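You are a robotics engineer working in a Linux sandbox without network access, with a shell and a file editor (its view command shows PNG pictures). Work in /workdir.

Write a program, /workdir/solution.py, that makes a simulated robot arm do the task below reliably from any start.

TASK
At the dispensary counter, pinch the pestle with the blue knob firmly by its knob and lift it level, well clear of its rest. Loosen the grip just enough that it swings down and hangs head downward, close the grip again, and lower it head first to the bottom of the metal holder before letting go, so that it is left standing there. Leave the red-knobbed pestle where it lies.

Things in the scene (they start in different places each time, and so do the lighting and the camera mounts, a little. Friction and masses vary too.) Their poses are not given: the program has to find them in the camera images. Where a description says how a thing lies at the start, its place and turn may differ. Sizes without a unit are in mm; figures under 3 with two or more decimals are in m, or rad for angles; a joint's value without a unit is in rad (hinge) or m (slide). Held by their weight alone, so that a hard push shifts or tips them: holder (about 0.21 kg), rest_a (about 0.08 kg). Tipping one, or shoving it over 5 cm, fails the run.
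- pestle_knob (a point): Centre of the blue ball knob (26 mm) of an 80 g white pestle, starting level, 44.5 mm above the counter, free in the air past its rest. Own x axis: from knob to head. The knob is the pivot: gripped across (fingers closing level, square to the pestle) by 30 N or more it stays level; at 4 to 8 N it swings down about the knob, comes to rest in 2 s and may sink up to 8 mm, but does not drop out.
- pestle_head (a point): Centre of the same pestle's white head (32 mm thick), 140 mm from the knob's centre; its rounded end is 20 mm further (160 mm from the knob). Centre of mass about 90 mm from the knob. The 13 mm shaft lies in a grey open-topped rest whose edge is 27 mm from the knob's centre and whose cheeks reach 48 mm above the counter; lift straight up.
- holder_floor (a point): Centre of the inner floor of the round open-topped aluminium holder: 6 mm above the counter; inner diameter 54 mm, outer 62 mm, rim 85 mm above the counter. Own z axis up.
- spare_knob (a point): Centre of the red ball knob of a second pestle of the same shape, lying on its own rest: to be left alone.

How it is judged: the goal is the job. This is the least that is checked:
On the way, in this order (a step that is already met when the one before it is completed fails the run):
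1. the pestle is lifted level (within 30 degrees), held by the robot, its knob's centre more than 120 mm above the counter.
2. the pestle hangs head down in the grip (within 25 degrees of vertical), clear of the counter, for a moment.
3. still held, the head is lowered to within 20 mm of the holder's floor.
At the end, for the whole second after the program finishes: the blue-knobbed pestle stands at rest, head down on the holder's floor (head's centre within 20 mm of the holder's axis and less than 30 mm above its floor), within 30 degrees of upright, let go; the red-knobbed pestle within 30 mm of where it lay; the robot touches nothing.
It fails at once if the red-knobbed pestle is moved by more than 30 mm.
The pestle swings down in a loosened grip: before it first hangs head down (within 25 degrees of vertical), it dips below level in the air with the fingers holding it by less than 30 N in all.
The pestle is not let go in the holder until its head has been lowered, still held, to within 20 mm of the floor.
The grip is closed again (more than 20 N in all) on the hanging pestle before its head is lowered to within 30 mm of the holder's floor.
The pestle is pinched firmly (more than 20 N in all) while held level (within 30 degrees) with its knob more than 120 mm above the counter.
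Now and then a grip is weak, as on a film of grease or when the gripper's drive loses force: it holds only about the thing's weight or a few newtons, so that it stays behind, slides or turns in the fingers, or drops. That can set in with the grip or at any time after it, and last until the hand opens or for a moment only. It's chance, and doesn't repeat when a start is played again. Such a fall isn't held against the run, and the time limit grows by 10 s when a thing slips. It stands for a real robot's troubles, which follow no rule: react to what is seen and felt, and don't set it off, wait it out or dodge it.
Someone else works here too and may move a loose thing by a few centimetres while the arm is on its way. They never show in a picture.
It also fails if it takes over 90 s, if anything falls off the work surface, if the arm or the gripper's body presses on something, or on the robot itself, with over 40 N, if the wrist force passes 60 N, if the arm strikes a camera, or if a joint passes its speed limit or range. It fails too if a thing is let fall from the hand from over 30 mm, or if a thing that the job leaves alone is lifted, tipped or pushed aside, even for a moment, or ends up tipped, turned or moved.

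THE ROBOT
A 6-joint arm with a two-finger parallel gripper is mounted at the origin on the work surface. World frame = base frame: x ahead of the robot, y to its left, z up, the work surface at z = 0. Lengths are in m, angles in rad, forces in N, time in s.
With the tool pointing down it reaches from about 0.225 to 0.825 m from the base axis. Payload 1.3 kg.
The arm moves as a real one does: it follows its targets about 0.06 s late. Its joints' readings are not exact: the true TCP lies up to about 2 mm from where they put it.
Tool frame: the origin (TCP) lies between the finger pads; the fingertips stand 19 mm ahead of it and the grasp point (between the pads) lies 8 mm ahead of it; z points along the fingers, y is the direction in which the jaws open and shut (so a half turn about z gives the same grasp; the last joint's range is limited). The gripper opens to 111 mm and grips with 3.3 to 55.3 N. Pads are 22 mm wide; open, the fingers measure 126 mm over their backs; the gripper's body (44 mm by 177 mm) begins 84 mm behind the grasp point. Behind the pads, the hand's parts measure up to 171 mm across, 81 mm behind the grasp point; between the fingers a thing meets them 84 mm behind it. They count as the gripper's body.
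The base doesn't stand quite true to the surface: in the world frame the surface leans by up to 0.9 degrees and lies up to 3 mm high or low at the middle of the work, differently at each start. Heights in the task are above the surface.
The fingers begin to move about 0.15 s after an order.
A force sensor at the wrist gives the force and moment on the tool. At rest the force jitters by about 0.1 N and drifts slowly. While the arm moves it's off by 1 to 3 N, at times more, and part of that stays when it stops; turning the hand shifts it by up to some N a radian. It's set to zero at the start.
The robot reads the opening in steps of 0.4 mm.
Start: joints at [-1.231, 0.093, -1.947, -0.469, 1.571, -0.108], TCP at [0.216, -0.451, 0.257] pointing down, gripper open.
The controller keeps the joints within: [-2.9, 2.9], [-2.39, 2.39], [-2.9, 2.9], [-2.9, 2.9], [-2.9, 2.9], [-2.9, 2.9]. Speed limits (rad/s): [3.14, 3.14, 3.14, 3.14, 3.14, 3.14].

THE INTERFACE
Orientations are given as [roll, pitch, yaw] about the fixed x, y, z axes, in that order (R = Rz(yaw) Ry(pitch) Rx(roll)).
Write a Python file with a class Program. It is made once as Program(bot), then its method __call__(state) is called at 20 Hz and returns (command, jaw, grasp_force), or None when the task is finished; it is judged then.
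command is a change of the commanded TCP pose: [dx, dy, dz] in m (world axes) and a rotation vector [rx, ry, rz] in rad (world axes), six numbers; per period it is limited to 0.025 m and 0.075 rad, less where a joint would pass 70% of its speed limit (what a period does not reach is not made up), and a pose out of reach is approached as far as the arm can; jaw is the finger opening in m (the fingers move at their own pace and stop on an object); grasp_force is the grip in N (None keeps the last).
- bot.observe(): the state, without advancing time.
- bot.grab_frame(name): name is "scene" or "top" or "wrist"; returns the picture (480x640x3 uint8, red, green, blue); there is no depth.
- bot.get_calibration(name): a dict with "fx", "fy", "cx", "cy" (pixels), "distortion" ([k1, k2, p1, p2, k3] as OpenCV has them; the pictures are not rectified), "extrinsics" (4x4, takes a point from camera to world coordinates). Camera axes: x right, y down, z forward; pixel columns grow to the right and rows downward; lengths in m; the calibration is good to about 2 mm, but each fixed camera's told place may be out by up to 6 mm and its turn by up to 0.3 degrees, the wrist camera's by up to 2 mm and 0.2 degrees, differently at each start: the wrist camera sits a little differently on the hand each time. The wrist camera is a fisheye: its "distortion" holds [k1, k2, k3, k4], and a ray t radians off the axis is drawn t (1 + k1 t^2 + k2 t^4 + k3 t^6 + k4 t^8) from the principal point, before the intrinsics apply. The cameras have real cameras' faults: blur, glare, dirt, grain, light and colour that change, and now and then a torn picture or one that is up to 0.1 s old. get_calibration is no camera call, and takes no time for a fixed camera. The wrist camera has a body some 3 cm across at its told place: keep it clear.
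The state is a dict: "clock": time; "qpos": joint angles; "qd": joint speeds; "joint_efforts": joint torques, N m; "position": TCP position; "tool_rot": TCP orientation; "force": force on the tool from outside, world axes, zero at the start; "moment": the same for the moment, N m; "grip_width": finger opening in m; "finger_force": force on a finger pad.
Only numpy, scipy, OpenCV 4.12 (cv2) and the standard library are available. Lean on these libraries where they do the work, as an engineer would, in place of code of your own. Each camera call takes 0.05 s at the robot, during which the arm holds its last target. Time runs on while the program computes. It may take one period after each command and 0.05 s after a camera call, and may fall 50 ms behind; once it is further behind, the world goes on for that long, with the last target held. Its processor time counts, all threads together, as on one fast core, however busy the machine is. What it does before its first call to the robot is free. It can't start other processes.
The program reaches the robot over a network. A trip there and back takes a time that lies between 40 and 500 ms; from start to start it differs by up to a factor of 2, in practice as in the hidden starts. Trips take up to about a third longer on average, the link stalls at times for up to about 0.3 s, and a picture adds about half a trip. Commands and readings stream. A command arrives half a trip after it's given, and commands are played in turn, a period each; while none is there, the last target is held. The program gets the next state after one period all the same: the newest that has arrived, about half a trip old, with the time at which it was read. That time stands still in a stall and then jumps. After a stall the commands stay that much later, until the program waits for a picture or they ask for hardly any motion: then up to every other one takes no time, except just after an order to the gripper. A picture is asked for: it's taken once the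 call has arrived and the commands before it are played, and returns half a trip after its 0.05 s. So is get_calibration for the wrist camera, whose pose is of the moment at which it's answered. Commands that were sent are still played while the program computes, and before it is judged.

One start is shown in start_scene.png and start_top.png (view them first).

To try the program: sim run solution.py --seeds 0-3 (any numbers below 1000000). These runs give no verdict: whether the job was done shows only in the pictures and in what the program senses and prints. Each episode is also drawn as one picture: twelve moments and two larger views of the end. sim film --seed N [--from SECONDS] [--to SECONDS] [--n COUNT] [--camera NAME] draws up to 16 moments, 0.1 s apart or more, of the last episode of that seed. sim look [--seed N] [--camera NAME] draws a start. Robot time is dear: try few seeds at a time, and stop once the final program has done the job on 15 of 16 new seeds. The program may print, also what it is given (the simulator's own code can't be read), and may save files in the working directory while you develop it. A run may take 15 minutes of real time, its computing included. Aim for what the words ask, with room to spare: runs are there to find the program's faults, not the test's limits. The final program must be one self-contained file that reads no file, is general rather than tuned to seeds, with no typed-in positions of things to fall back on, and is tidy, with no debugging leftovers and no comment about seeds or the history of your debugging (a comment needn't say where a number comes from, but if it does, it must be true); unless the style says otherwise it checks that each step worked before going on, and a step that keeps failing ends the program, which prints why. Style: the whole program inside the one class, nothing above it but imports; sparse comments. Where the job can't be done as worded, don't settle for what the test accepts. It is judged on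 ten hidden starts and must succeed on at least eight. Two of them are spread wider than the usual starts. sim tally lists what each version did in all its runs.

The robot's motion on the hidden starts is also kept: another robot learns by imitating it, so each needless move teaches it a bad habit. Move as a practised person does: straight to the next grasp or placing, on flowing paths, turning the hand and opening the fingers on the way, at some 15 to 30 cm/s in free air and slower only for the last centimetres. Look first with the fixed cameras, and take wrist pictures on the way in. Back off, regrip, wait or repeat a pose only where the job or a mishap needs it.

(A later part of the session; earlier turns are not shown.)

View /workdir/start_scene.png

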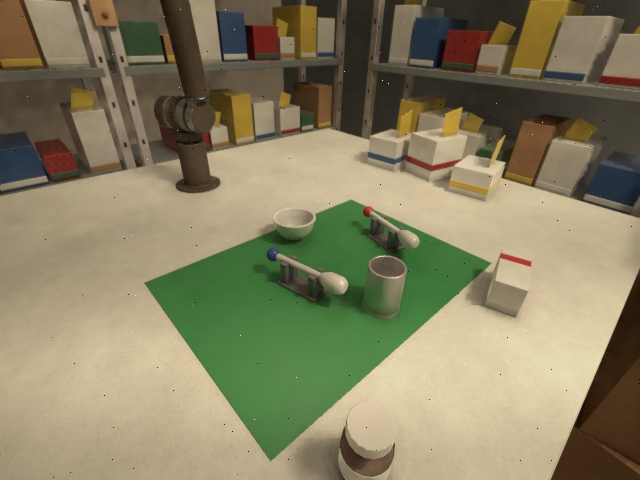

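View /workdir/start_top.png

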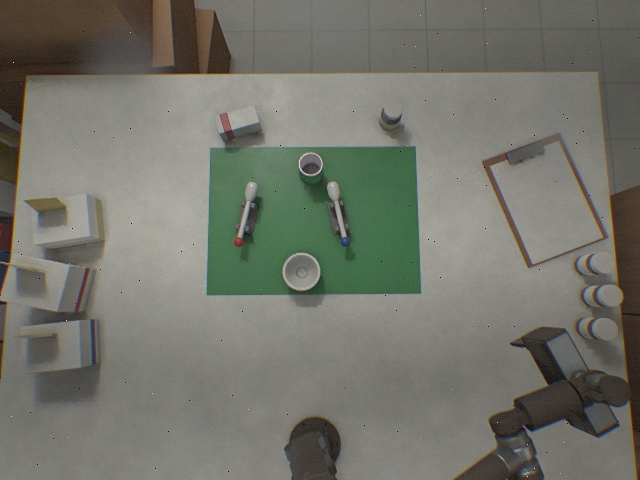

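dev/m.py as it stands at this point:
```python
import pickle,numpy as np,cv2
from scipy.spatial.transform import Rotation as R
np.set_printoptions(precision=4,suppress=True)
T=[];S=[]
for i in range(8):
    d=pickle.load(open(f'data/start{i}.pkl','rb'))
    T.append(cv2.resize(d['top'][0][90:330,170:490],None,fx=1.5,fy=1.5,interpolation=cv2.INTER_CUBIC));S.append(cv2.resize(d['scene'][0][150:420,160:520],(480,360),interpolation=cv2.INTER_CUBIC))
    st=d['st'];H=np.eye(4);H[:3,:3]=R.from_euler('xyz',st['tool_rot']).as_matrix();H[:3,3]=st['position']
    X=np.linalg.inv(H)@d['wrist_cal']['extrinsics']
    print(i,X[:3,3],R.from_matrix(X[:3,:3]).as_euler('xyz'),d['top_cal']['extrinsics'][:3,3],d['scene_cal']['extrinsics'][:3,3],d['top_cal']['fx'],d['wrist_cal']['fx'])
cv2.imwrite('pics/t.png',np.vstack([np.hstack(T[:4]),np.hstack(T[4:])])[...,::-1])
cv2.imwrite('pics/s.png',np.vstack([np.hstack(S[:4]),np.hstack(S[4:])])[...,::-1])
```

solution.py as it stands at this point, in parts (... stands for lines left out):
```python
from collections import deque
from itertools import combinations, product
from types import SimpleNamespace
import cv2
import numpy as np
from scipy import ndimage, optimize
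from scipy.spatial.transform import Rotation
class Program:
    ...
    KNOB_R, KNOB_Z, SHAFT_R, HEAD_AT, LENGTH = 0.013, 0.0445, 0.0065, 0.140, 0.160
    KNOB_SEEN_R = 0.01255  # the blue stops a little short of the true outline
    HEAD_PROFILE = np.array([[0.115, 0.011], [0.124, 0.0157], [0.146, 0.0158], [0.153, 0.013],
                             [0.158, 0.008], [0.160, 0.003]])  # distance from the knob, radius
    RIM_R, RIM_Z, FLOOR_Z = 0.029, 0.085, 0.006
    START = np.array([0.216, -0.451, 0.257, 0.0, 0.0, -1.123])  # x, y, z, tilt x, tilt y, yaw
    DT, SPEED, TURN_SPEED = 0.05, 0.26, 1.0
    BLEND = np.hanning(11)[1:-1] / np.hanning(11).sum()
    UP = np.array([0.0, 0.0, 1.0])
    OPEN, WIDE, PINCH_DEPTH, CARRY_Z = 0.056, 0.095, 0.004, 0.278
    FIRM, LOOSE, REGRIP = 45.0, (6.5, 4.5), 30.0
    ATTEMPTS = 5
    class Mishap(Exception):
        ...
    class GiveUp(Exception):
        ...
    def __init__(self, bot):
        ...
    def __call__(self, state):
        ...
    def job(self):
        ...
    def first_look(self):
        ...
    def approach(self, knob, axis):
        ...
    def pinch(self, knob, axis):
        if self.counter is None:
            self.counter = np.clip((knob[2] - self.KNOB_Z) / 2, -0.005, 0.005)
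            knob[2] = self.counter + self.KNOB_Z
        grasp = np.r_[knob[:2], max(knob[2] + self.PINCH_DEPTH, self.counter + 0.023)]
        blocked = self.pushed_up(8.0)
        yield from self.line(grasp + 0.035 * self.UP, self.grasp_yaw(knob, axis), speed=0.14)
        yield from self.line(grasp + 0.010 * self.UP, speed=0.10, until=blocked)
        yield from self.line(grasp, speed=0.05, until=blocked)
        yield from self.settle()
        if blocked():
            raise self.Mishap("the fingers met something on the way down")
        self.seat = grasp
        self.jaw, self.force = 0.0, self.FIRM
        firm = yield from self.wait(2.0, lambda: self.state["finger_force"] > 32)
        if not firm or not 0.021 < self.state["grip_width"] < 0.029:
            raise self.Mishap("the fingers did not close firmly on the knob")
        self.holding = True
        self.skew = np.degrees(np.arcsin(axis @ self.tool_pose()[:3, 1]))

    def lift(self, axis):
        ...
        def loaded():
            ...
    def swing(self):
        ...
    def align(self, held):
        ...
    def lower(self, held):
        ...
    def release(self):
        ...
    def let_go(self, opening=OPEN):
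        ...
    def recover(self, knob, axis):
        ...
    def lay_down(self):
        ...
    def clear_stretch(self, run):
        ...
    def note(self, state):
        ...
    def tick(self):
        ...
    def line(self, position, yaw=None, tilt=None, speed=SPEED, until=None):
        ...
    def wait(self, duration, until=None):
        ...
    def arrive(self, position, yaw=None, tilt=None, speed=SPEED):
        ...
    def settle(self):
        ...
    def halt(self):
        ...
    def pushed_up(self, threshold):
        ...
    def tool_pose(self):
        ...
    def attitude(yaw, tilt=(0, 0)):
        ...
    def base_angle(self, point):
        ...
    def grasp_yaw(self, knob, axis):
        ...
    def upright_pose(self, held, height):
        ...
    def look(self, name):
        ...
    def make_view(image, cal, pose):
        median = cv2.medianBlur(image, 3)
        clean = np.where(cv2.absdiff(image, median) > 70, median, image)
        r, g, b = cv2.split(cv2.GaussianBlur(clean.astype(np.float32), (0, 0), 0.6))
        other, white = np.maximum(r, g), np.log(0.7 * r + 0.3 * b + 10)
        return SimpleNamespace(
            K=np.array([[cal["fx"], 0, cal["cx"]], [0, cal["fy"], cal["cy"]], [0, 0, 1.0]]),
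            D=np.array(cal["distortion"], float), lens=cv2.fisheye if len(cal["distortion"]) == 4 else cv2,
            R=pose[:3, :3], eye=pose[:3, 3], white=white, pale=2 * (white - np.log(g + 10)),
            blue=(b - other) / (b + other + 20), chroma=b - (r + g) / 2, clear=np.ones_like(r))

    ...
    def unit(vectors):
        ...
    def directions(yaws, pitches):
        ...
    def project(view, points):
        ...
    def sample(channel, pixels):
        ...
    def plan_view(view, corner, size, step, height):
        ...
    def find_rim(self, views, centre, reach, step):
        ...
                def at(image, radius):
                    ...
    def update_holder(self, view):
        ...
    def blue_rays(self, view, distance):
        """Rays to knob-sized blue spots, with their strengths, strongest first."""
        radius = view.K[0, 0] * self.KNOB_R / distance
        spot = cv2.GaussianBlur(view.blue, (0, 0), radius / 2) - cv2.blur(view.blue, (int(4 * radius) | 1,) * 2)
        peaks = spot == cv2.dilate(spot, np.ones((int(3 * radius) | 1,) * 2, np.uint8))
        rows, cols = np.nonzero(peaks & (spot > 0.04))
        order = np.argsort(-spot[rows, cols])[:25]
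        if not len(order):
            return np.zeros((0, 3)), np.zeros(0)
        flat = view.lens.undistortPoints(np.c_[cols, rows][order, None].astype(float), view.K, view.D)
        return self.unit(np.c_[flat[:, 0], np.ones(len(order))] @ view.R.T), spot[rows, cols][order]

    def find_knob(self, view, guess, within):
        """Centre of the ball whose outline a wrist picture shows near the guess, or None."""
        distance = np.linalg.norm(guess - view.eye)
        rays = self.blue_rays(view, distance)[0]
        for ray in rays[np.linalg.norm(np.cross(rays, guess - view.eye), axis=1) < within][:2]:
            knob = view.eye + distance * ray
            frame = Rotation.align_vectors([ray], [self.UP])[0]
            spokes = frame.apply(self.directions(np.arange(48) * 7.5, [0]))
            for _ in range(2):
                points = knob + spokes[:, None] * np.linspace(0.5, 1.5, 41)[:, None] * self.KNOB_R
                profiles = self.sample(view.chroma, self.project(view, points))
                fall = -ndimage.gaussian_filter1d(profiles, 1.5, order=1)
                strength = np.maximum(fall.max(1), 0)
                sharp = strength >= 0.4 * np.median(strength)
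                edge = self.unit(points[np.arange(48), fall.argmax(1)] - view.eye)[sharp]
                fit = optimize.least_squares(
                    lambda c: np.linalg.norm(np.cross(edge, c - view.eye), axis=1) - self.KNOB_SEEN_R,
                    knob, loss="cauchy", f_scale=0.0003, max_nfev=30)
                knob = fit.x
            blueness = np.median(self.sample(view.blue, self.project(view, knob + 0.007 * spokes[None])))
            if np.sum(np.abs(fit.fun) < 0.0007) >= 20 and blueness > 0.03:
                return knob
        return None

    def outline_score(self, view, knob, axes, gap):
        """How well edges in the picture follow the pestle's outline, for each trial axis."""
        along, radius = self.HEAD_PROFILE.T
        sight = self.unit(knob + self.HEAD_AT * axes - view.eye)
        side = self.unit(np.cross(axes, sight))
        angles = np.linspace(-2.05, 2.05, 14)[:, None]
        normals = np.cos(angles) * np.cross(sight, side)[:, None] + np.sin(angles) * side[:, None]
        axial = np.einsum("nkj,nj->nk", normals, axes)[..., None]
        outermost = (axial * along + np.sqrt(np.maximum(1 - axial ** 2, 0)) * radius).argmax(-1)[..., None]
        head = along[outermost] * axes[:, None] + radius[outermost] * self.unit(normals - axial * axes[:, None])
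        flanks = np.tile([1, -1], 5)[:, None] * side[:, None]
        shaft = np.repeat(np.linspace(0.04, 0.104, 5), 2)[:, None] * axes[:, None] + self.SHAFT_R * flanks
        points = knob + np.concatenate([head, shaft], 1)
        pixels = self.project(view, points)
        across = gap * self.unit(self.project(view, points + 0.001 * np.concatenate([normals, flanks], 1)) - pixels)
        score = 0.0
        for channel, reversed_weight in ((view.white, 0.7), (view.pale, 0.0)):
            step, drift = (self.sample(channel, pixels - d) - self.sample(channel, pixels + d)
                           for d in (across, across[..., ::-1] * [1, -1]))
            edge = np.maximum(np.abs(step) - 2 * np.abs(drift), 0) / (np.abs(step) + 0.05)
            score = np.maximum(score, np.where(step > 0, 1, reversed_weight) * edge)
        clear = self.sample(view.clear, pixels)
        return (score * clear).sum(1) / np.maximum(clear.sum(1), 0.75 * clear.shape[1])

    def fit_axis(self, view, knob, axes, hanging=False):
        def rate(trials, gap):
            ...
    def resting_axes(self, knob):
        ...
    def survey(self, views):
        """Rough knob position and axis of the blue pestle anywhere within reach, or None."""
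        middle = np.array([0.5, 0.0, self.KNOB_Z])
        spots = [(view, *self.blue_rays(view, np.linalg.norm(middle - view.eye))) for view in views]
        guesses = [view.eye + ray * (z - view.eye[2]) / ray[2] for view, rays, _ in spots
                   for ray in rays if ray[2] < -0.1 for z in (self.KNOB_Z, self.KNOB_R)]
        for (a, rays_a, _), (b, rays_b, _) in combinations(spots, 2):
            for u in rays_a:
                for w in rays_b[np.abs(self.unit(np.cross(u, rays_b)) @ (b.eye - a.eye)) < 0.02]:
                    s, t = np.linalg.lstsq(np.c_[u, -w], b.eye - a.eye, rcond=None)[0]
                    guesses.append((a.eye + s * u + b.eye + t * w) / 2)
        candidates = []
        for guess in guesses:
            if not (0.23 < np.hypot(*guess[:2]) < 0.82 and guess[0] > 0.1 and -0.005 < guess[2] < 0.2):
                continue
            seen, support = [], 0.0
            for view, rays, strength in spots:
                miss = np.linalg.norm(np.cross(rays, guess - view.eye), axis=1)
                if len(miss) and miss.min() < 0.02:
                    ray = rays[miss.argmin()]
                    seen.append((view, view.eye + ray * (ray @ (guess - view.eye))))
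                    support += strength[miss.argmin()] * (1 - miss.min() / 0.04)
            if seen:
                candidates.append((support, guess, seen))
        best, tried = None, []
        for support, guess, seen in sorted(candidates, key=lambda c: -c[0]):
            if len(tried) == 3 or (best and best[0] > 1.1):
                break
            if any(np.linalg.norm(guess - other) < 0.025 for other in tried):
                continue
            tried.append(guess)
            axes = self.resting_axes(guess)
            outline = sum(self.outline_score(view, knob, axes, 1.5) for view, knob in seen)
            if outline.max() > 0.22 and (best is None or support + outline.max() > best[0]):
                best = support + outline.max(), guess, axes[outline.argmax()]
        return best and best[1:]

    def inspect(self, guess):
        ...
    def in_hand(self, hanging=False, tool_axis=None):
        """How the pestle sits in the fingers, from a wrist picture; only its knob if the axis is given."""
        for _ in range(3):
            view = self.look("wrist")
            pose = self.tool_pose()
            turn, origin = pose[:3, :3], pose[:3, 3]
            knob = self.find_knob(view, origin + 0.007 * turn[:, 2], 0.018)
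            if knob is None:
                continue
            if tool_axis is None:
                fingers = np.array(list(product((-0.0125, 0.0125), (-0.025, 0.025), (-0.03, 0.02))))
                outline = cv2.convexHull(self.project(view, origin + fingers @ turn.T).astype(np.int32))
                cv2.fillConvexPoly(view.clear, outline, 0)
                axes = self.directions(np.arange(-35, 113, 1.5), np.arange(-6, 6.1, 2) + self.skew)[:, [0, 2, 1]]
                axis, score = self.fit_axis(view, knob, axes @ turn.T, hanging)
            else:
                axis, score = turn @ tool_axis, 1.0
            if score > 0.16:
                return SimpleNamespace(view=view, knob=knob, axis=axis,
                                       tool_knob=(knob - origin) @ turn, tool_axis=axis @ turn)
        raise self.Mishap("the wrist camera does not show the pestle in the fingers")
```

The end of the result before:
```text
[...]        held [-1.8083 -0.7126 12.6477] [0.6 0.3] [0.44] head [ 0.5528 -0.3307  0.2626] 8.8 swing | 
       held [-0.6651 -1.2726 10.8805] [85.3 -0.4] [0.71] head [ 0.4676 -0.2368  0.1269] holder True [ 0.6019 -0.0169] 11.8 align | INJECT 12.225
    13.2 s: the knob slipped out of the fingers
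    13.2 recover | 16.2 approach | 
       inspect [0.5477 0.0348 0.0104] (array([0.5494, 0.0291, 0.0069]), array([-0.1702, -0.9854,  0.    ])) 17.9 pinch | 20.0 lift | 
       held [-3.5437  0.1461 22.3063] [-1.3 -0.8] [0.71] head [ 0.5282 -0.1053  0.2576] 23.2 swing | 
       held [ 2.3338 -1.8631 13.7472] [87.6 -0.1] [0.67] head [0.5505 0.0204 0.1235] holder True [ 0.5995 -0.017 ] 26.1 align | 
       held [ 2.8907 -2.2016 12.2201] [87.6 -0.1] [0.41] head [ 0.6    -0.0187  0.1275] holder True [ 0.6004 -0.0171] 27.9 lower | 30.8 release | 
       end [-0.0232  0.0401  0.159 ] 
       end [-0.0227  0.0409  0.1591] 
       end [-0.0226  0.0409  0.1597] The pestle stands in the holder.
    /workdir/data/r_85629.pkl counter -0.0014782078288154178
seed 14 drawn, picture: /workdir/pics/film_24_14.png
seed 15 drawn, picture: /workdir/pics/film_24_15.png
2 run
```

```bash
cd /workdir; cat > dev/t9.py <<'E'
import pickle,numpy as np,cv2,sys
L=lambda f:[s for s in pickle.load(open(f'data/r_{f}.pkl','rb'))[1] if len(s['cal']['distortion'])==4]
a=L(32780);b=L(66679);c=L(85629)
r=[a[0],b[0],b[1],b[3],b[5],c[4]]
cv2.imwrite('pics/t.png',np.vstack([np.hstack([s['im'] for s in r[:3]]),np.hstack([s['im'] for s in r[3:]]),np.hstack([cv2.resize(s['im'][230:350,290:410],(320,320),interpolation=2) for s in r])])[...,::-1])
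E
python3 dev/t9.py
```

View /workdir/pics/t.png

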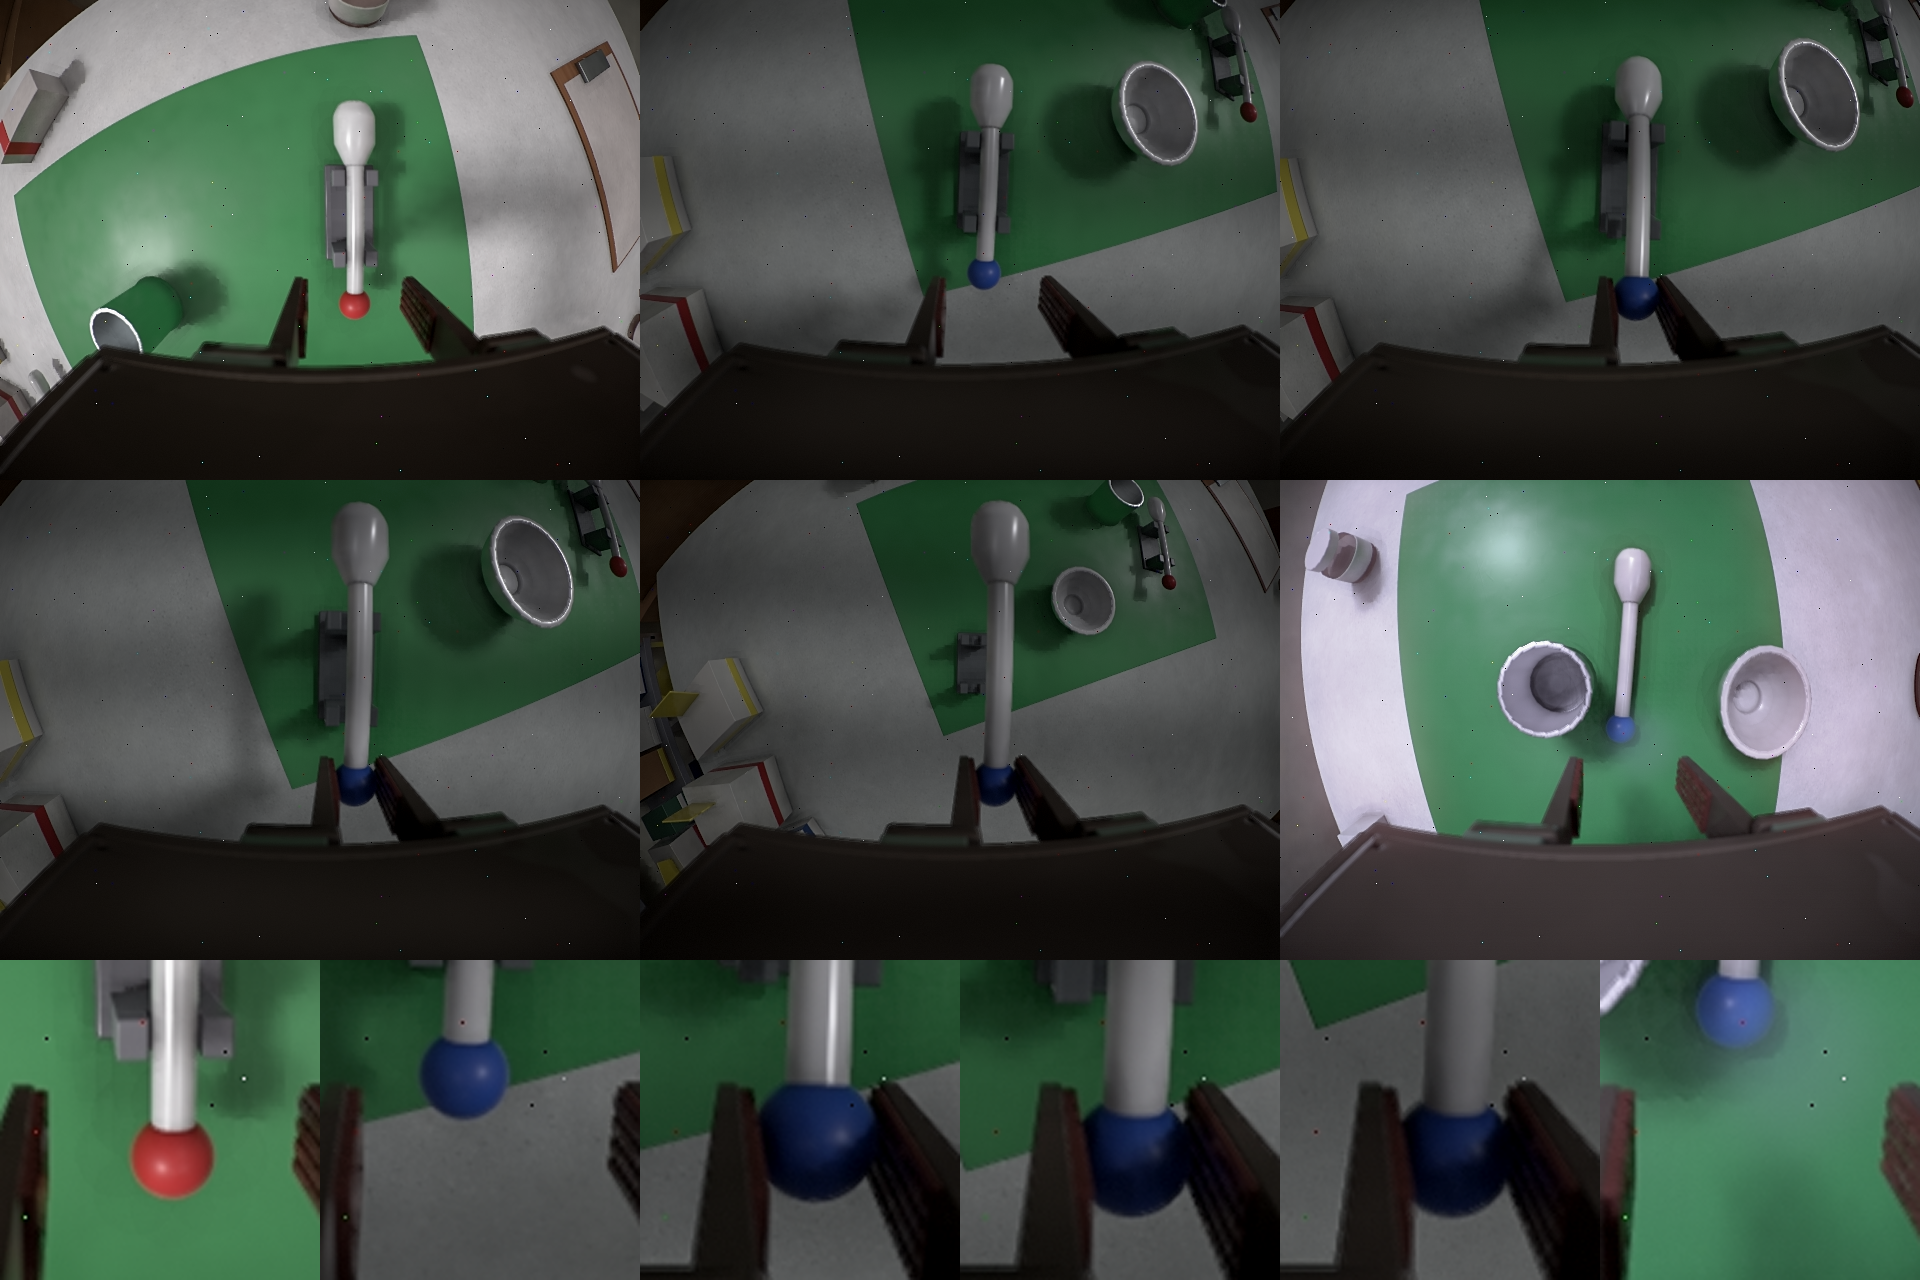

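```bash
cd /workdir; cat > dev/t10.py <<'E'
import sys;sys.path.insert(0,'.')
from solution import *
import pickle,glob
np.set_printoptions(precision=3,suppress=True,linewidth=200)
P=Program(None)
sh=pickle.load(open('data/r_32780.pkl','rb'))[1]
cv2.imwrite('pics/t.png',np.hstack([cv2.resize(s['im'][100:400,130:530],None,fx=2.4,fy=2.4,interpolation=2) for s in sh[:2]])[...,::-1])
for s in sh[:2]:
    v=P.make_view(s['im'],s['cal'],s['pose']);r,st=P.blue_rays(v,np.linalg.norm(v.eye-[.5,0,.04]))
    for a,b in zip(r,st):
        k=v.eye+a*(.0445-v.eye[2])/a[2];print(k,round(b,3),P.sample(v.blue,P.project(v,k[None,None])))
    print()
E
python3 dev/t10.py
```

View /workdir/pics/t.png

```text
[0.409 0.813 0.044] 0.124 [[0.063]]
[ 0.087 -0.747  0.044] 0.109 [[0.155]]
[0.361 0.334 0.044] 0.1 [[0.143]]
[ 0.543 -0.744  0.044] 0.1 [[0.033]]
[0.271 0.802 0.044] 0.097 [[-0.031]]
[0.173 0.794 0.044] 0.087 [[0.048]]
[0.956 0.759 0.044] 0.085 [[-0.005]]
[0.486 0.801 0.044] 0.084 [[0.043]]
[ 0.577 -0.144  0.044] 0.079 [[0.033]]
[ 0.053 -0.588  0.044] 0.073 [[0.175]]
[-0.049 -0.75   0.044] 0.073 [[-0.019]]
[ 0.082 -0.783  0.044] 0.071 [[-0.099]]
[ 0.468 -0.786  0.044] 0.07 [[-0.022]]
[ 0.136 -0.788  0.044] 0.069 [[-0.084]]
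[ 0.691 -0.175  0.044] 0.069 [[-0.013]]
[0.236 0.761 0.044] 0.068 [[-0.]]
[0.902 0.76  0.044] 0.068 [[-0.01]]
[0.846 0.802 0.044] 0.067 [[-0.041]]
[ 0.03  -0.524  0.044] 0.066 [[0.175]]
[0.585 0.801 0.044] 0.066 [[-0.006]]
[ 0.368 -0.753  0.044] 0.065 [[-0.02]]
[-0.004 -0.748  0.044] 0.064 [[-0.011]]
[ 0.146 -0.747  0.044] 0.064 [[0.011]]
[ 0.014 -0.474  0.044] 0.062 [[0.103]]
[0.047 0.764 0.044] 0.062 [[-0.01]]

[-13.648  10.86    0.044] 0.177 [[-0.03]]
[ 4.622 -3.434  0.044] 0.163 [[-0.045]]
[10.829 -7.237  0.044] 0.154 [[-0.045]]
[-8.94   5.564  0.044] 0.15 [[0.205]]
[  6.894 -11.861   0.044] 0.14 [[-0.045]]
[-0.487  4.881  0.044] 0.137 [[0.17]]
[-0.302 -0.337  0.044] 0.136 [[0.182]]
[-27.664  48.977   0.044] 0.133 [[0.219]]
[-6.585 16.47   0.044] 0.128 [[-0.036]]
[-15.377  43.103   0.044] 0.124 [[-0.075]]
[-0.381  0.29   0.044] 0.116 [[-0.038]]
[0.488 1.057 0.045] 0.109 [[-0.018]]
[-4.758  4.919  0.045] 0.108 [[0.182]]
[-0.165  4.8    0.044] 0.101 [[0.177]]
[12.653 -7.374  0.044] 0.097 [[-0.045]]
[0.566 0.801 0.044] 0.097 [[-0.025]]
[-1.064  0.55   0.044] 0.097 [[0.008]]
[ 0.562 -0.158  0.044] 0.094 [[-0.023]]
[-0.014  1.247  0.044] 0.092 [[-0.075]]
[-0.225  0.384  0.044] 0.092 [[0.132]]
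[-5.988 16.651  0.044] 0.091 [[-0.05]]
[ 7.556 -1.058  0.044] 0.09 [[-0.045]]
[0.527 0.121 0.044] 0.09 [[-0.013]]
[0.287 1.063 0.044] 0.089 [[-0.04]]
[-0.589  0.85   0.044] 0.087 [[-0.044]]
```

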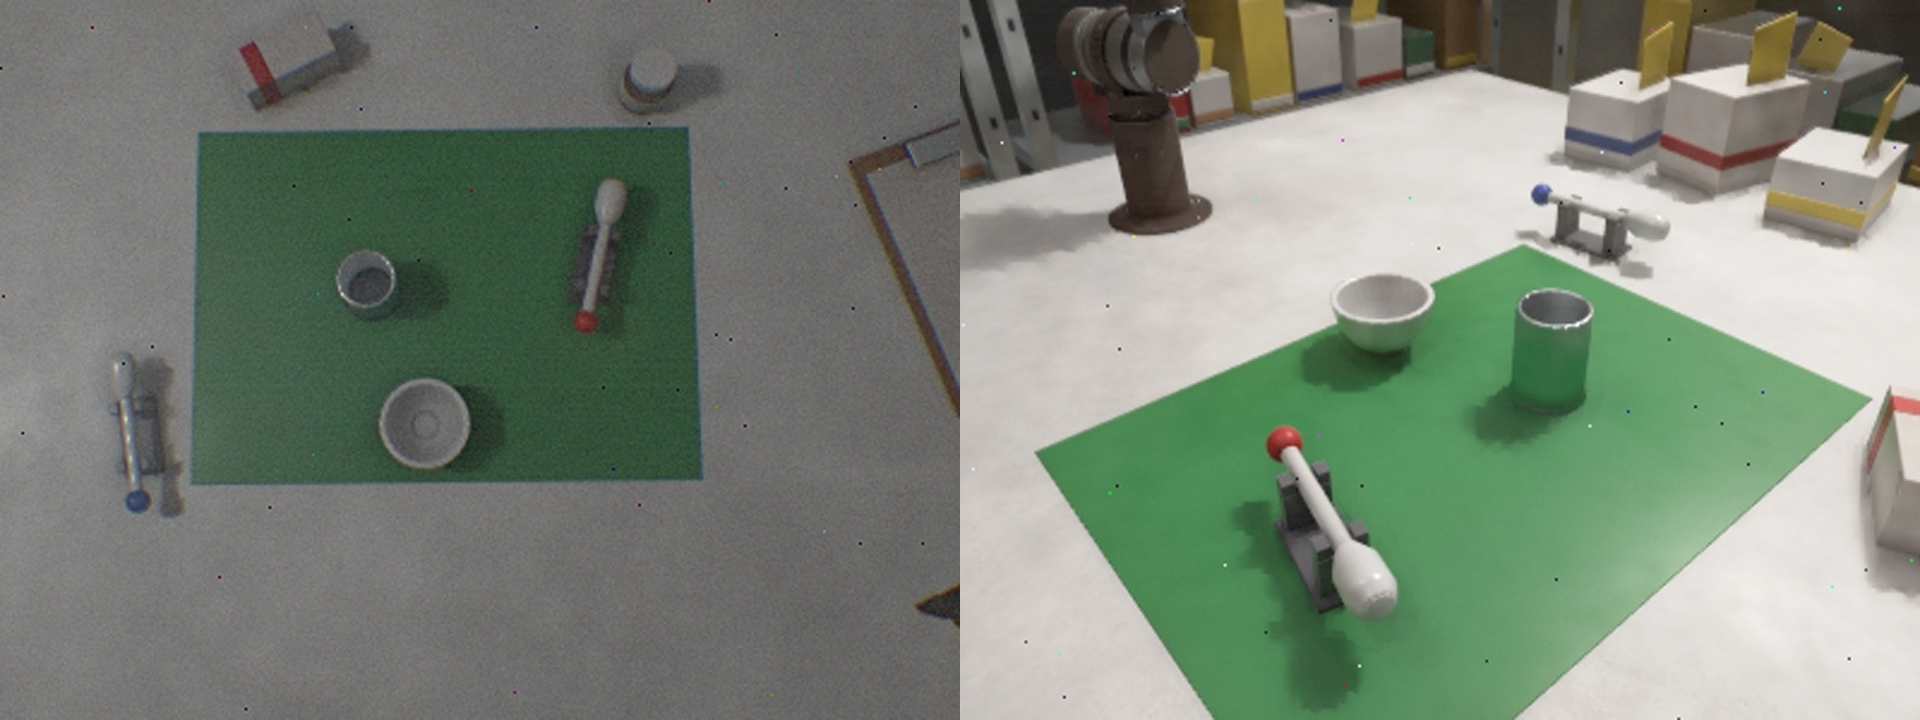

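```bash
cd /workdir; python3 - <<'E'
s=open('solution.py').read()
def rep(a,b):
    global s
    assert s.count(a)==1,a
    s=s.replace(a,b)
rep("""        return SimpleNamespace(
            K=""","""        blue = (b - other) / (b + other + 20)
        cast = np.clip(np.percentile(blue[::4, ::4], 85), -0.05, 0.05)
        return SimpleNamespace(
            K=""")
rep("blue=(b - other) / (b + other + 20),","blue=np.maximum(blue - cast, 0),")
rep("(spot > 0.04)","(spot > 0.025)")
rep("[:25]","[:40]")
rep("if len(tried) == 3 or (best and best[0] > 1.1):","if len(tried) == 3 or (best and support < 0.5 * best[0]):")
rep("""            if outline.max() > 0.22 and (best is None or support + outline.max() > best[0]):
                best = support + outline.max(), guess, axes[outline.argmax()]
""","""            if outline.max() > 0.2 and (best is None or support * (0.3 + outline.max()) > best[0]):
                best = support * (0.3 + outline.max()), guess, axes[outline.argmax()]
""")
a=s.index("    def find_knob");b=s.index("    def outline_score")
s=s[:a]+'''    def find_knob(self, view, guess, within, depth_slack=0.06):
        """Centre of the ball whose outline a wrist picture shows near the guess, or None."""
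        distance = np.linalg.norm(guess - view.eye)
        rays = self.blue_rays(view, distance)[0]
        for ray in rays[np.linalg.norm(np.cross(rays, guess - view.eye), axis=1) < within][:2]:
            frame = Rotation.align_vectors([ray], [self.UP])[0].as_matrix()
            spokes = self.directions(np.arange(48) * 7.5, [0]) @ frame.T
            centre = np.array([0, 0, distance])
            room = np.array([0.02, 0.02, depth_slack])
            bounds = centre - room, centre + room
            for _ in range(2):
                points = frame @ centre + spokes[:, None] * np.linspace(0.5, 1.5, 41)[:, None] * self.KNOB_R
                profiles = self.sample(view.chroma, self.project(view, view.eye + points))
                fall = -ndimage.gaussian_filter1d(profiles, 1.5, order=1)
                strength = np.maximum(fall.max(1), 0)
                edge = self.unit(points[np.arange(48), fall.argmax(1)])[strength >= 0.4 * np.median(strength)] @ frame
                fit = optimize.least_squares(
                    lambda c: (np.linalg.norm(np.cross(edge, c), axis=1) - self.KNOB_SEEN_R) * 1000,
                    centre, bounds=bounds, loss="cauchy", f_scale=0.3, x_scale=[1, 1, 10], max_nfev=30)
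                centre = fit.x
            knob = view.eye + frame @ centre
            blueness = np.median(self.sample(view.blue, self.project(view, knob + 0.007 * spokes[None])))
            if np.sum(np.abs(fit.fun) < 0.7) >= 14 and blueness > 0.04:
                return knob
        return None

'''+s[b:]
rep("self.find_knob(view, origin + 0.007 * turn[:, 2], 0.018)","self.find_knob(view, origin + (self.depth + 0.0015) * turn[:, 2], 0.018, 0.003)")
rep("""        grasp = np.r_[knob[:2], max(knob[2] + self.PINCH_DEPTH, self.counter + 0.023)]
""","""        knob[2] = max(knob[2], self.counter + self.KNOB_R)
        grasp = np.r_[knob[:2], max(knob[2] + self.PINCH_DEPTH, self.counter + 0.022)]
        self.depth = grasp[2] - knob[2]
""")
open('solution.py','w').write(s)
E
cat > dev/t11.py <<'E'
import sys;sys.path.insert(0,'.')
from solution import *
import pickle,glob,time
np.set_printoptions(precision=1,suppress=True,linewidth=200)
P=Program(None);P.skew=0
for f in sorted(glob.glob('data/r_*')):
    log,sh,_,_=pickle.load(open(f,'rb'))
    V=lambda s:P.make_view(s['im'],s['cal'],s['pose'])
    t=time.process_time();k=P.survey([V(sh[0]),V(sh[1])]);print(f,k[0]*1000,k[1]*10,'%.2f'%(time.process_time()-t),[(r:=P.survey([V(s)])) and r[0]*1000 for s in sh[:2]])
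    for s in sh:
        if len(s['cal']['distortion'])!=4 or '32780' in f: continue
        v=V(s);P.look=lambda n:v;P.state=s['st']
        if s['phase']=='approach':
            r=P.inspect(s['st']['position']-[0,0,.07]);print('    insp',r and (r[0]*1000,r[1]*10));P.depth=.009 if r and r[0][2]<.02 else .004
        if s['phase'] in('lift','swing'):
            try: h=P.in_hand(hanging=s['phase']=='swing');a=h.tool_axis;print('       ',s['phase'],h.tool_knob*1000,np.degrees([np.arctan2(a[2],a[0]),a[1]]),'%.2f'%P.outline_score(v,h.knob,h.axis[None],1.1)[0])
            except P.Mishap as e: print('   FAIL',e)
for i in range(8):
    d=pickle.load(open(f'data/start{i}.pkl','rb'))
    print(P.survey([P.make_view(d[n][1],d[n+'_cal'],d[n+'_cal']['extrinsics']) for n in('top','scene')])[0]*1000)
E
python3 dev/t11.py
rm -f pics/look_*; for s in $(seq 100 139); do sim look --seed $s --camera top; done > dev/looks.txt
python3 - <<'E'
import cv2,numpy as np
fs=[l.split()[-1] for l in open('/workdir/dev/looks.txt')]
T=[]
for i,f in enumerate(fs):
    im=cv2.imread(f)[100:340,140:500].copy();cv2.putText(im,str(100+i),(5,20),0,.7,(0,255,255),2);T.append(cv2.resize(im,(270,180),interpolation=3))
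cv2.imwrite('/workdir/pics/t.png',np.vstack([np.hstack(T[i:i+5]) for i in range(0,40,5)]))
E
```

View /workdir/pics/t.png

```text
data/r_21747.pkl [ 519.  -233.6   54.9] [ 9.3 -3.6  1. ] 0.12 [array([ 521.2, -233.4,   44.5]), array([ 470. , -223.4,   13. ])]
    insp (array([ 524.3, -238.4,   46.2]), array([ 9.2, -3.9, -0. ]))
        lift [-0.3  0.5  4.9] [ 1.3 -2.4] 0.43
        swing [0.5 0.1 5. ] [84.7 -0.8] 0.68
data/r_22686.pkl [424.4 147.8  52.8] [9.9 1.6 0. ] 0.09 [array([427.9, 152.4,  44.5]), array([410.2, 155.5,  44.5])]
    insp (array([419.3, 151.4,  44. ]), array([ 9.9,  1.1, -0. ]))
        lift [0.1 0.8 5.4] [94.3  0.1] 0.42
    insp (array([294.5, -94.7,  10. ]), array([ 0.5, 10. ,  0. ]))
        lift [4.5 1.  8.9] [ 0.7 -2. ] 0.40
        swing [ 4.5  1.1 11.2] [84.4 -0.7] 0.29
    insp (array([ 460.7, -163.4,   15. ]), array([8.9, 4.5, 0. ]))
        lift [-2.   1.   9.7] [ 1.4 -1.2] 0.77
        swing [-1.9  0.9 11.1] [85.1 -0.2] 0.67
data/r_3116.pkl [ 479.4 -122.4   42.3] [9.7 2.6 0. ] 0.07 [array([ 481.4, -126.7,   13. ]), array([ 483. , -122.8,   44.5])]
    insp (array([ 478.6, -116.6,   45.5]), array([9.7, 2.3, 0. ]))
        lift [-0.4 -0.5  4.4] [33.6  0.4] 0.70
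    insp (array([ 529.3, -104.7,   53.1]), array([ 9.5,  1.9, -2.3]))
    insp (array([ 527.3, -105.3,   51.8]), array([ 9.6,  2. , -2.1]))
        lift [ 0.1 -0.2  2.3] [16.4 -0. ] 0.65
        swing [ 1.  -0.2  2.7] [89.1  0.1] 0.41
data/r_32780.pkl [360.8 333.8  44.5] [9.7 2.1 1. ] 0.15 [array([360.2, 343.2,  13. ]), array([347.1, 332.2,  44.5])]
data/r_3445.pkl [ 561.2 -132.5   46.9] [10.  0.  0.] 0.09 [array([ 561.6, -132.7,   44.5]), array([ 558.8, -131.1,   44.5])]
    insp (array([ 560. , -135.3,   43.3]), array([10. , -0.1, -0. ]))
        lift [ 1.7 -1.7  3.2] [6.2 0.4] 0.49
    insp (array([ 385.2, -120. ,   10.7]), array([10. , -0.5,  0. ]))
        lift [ 1.4 -1.2  9.5] [0.6 0.8] 0.74
        swing [ 1.7 -1.1 11.1] [85.7 -0. ] 0.59
data/r_45057.pkl [392.8 161.3  54.2] [10.  0.  0.] 0.10 [array([392.6, 162. ,  44.5]), array([378.6, 178.4,  44.5])]
    insp (array([390.6, 166.3,  44.9]), array([10. , -0.2,  0. ]))
        lift [-0.8 -0.1  3.9] [1.3 0.4] 0.71
        swing [-1.8  0.1  5.1] [85.4 -0.4] 0.54
data/r_65801.pkl [ 365.2 -215.8   41.8] [ 6.3 -7.7 -1. ] 0.09 [array([ 364.9, -215.9,   44.5]), array([ 323.6, -205.7,   13. ])]
    insp (array([ 369.4, -214.4,   40.7]), array([ 6.8, -7.3,  0. ]))
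        lift [-0.9  1.   6.9] [ 1.3 -2. ] 0.39
        swing [-0.2  0.7  7. ] [85.  -1.1] 0.45
    insp (array([583.9, 118.7, 157.9]), array([ 3. ,  0.1, -9.6]))
        lift [-0.2  0.5  5.1] [73.3 -1.2] 0.54
        swing [-0.1  0.4  5.1] [79.  -0.4] 0.53
data/r_66157.pkl [ 429.3 -133.7   51.6] [ 9.9 -1.   0. ] 0.08 [array([ 429.6, -134.3,   44.5]), array([ 419.7, -129.3,   44.5])]
    insp (array([ 431.2, -133.7,   47.4]), array([ 9.9, -1.1, -0. ]))
        lift [-2.8  1.8  7.3] [-0.9 -2. ] 0.67
        swing [-1.2  1.3  5.8] [87.2 -0.5] 0.46
data/r_66679.pkl [391.7 222.6  38.6] [ 9.7 -2.6  0. ] 0.09 [array([393.2, 223.3,  44.5]), array([398.5, 211.4,  44.5])]
    insp (array([390.5, 225.6,  43.5]), array([ 9.6, -3. , -0. ]))
        lift [3.3 0.  5.6] [19.4  2.8] 0.76
    insp (array([397.2, 226.4,  48. ]), array([ 9.4, -3.4, -0. ]))
        lift [-1.7 -0.1  8.1] [2.5 0.8] 0.78
    insp (array([397.7, 228.7,  46.5]), array([ 9.4, -3.5,  0. ]))
        lift [-1.6  0.   8.1] [1.8 0.8] 0.72
    insp (array([294.4,  36.8,   7.8]), array([-0.4, 10. ,  0. ]))
        lift [ 5.6  0.  10.9] [-0.1 -2.4] 0.41
        swing [ 6.1 -0.1 11.1] [84.8 -1.1] 0.40
data/r_69160.pkl [409.2 113.8  48.9] [ 9.8 -2.1  0. ] 0.10 [array([411. , 116.1,  44.5]), array([357. , 161.3,  13. ])]
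    insp (array([414.1, 114.5,  45.2]), array([ 9.8, -2. , -0. ]))
        lift [-2.3  1.1  6.4] [-0.2 -0.8] 0.73
        swing [-1.7  0.9  6.1] [84.3 -0.5] 0.64
data/r_76167.pkl [431.   87.8  43.5] [8.7 5.  0. ] 0.10 [array([431.4,  88.2,  44.5]), array([432.1,  85.9,  44.5])]
    insp (array([434.1,  83.8,  44.3]), array([8.8, 4.8, 0. ]))
        lift [-1.1  1.   8.2] [ 0.7 -0.8] 0.72
        swing [-0.7  0.9  8.4] [84.3 -0.8] 0.69
    insp (array([661.9, -85.7,   4.9]), array([-6.3,  7.8,  0. ]))
        lift [-3.5  0.7 12.2] [-0.5 -0.8] 0.73
        swing [-0.3  0.2  8.9] [84.8 -0.3] 0.66
data/r_85629.pkl [ 457.5 -230.6   39.9] [ 6.7 -7.4  0. ] 0.09 [array([ 460.6, -234.4,   13. ]), array([ 422.2, -219.6,   13. ])]
    insp (array([ 457.8, -230.4,   41.2]), array([ 6.8, -7.3, -0. ]))
        lift [ 0.1 -1.5  9.1] [2.5 0.8] 0.48
        swing [ 0.1 -1.7  9.1] [85.6 -0.3] 0.70
    insp (array([549.3,  29.2,   6.6]), array([-1.7, -9.9,  0. ]))
        lift [ 0.7 -1.4 13.9] [4.8 0.1] 0.76
        swing [ 2.7 -2.1 12.9] [87.3  0.1] 0.67
[ 498.6 -102.6   49.6]
[465.8  64.9  44.5]
[ 482.5 -153.    57.9]
[513.5 102.7  46.9]
[ 429.3 -133.7   51.6]
[ 519.  -233.6   54.9]
[411.  116.1  44.5]
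[392.8 161.3  54.2]
```

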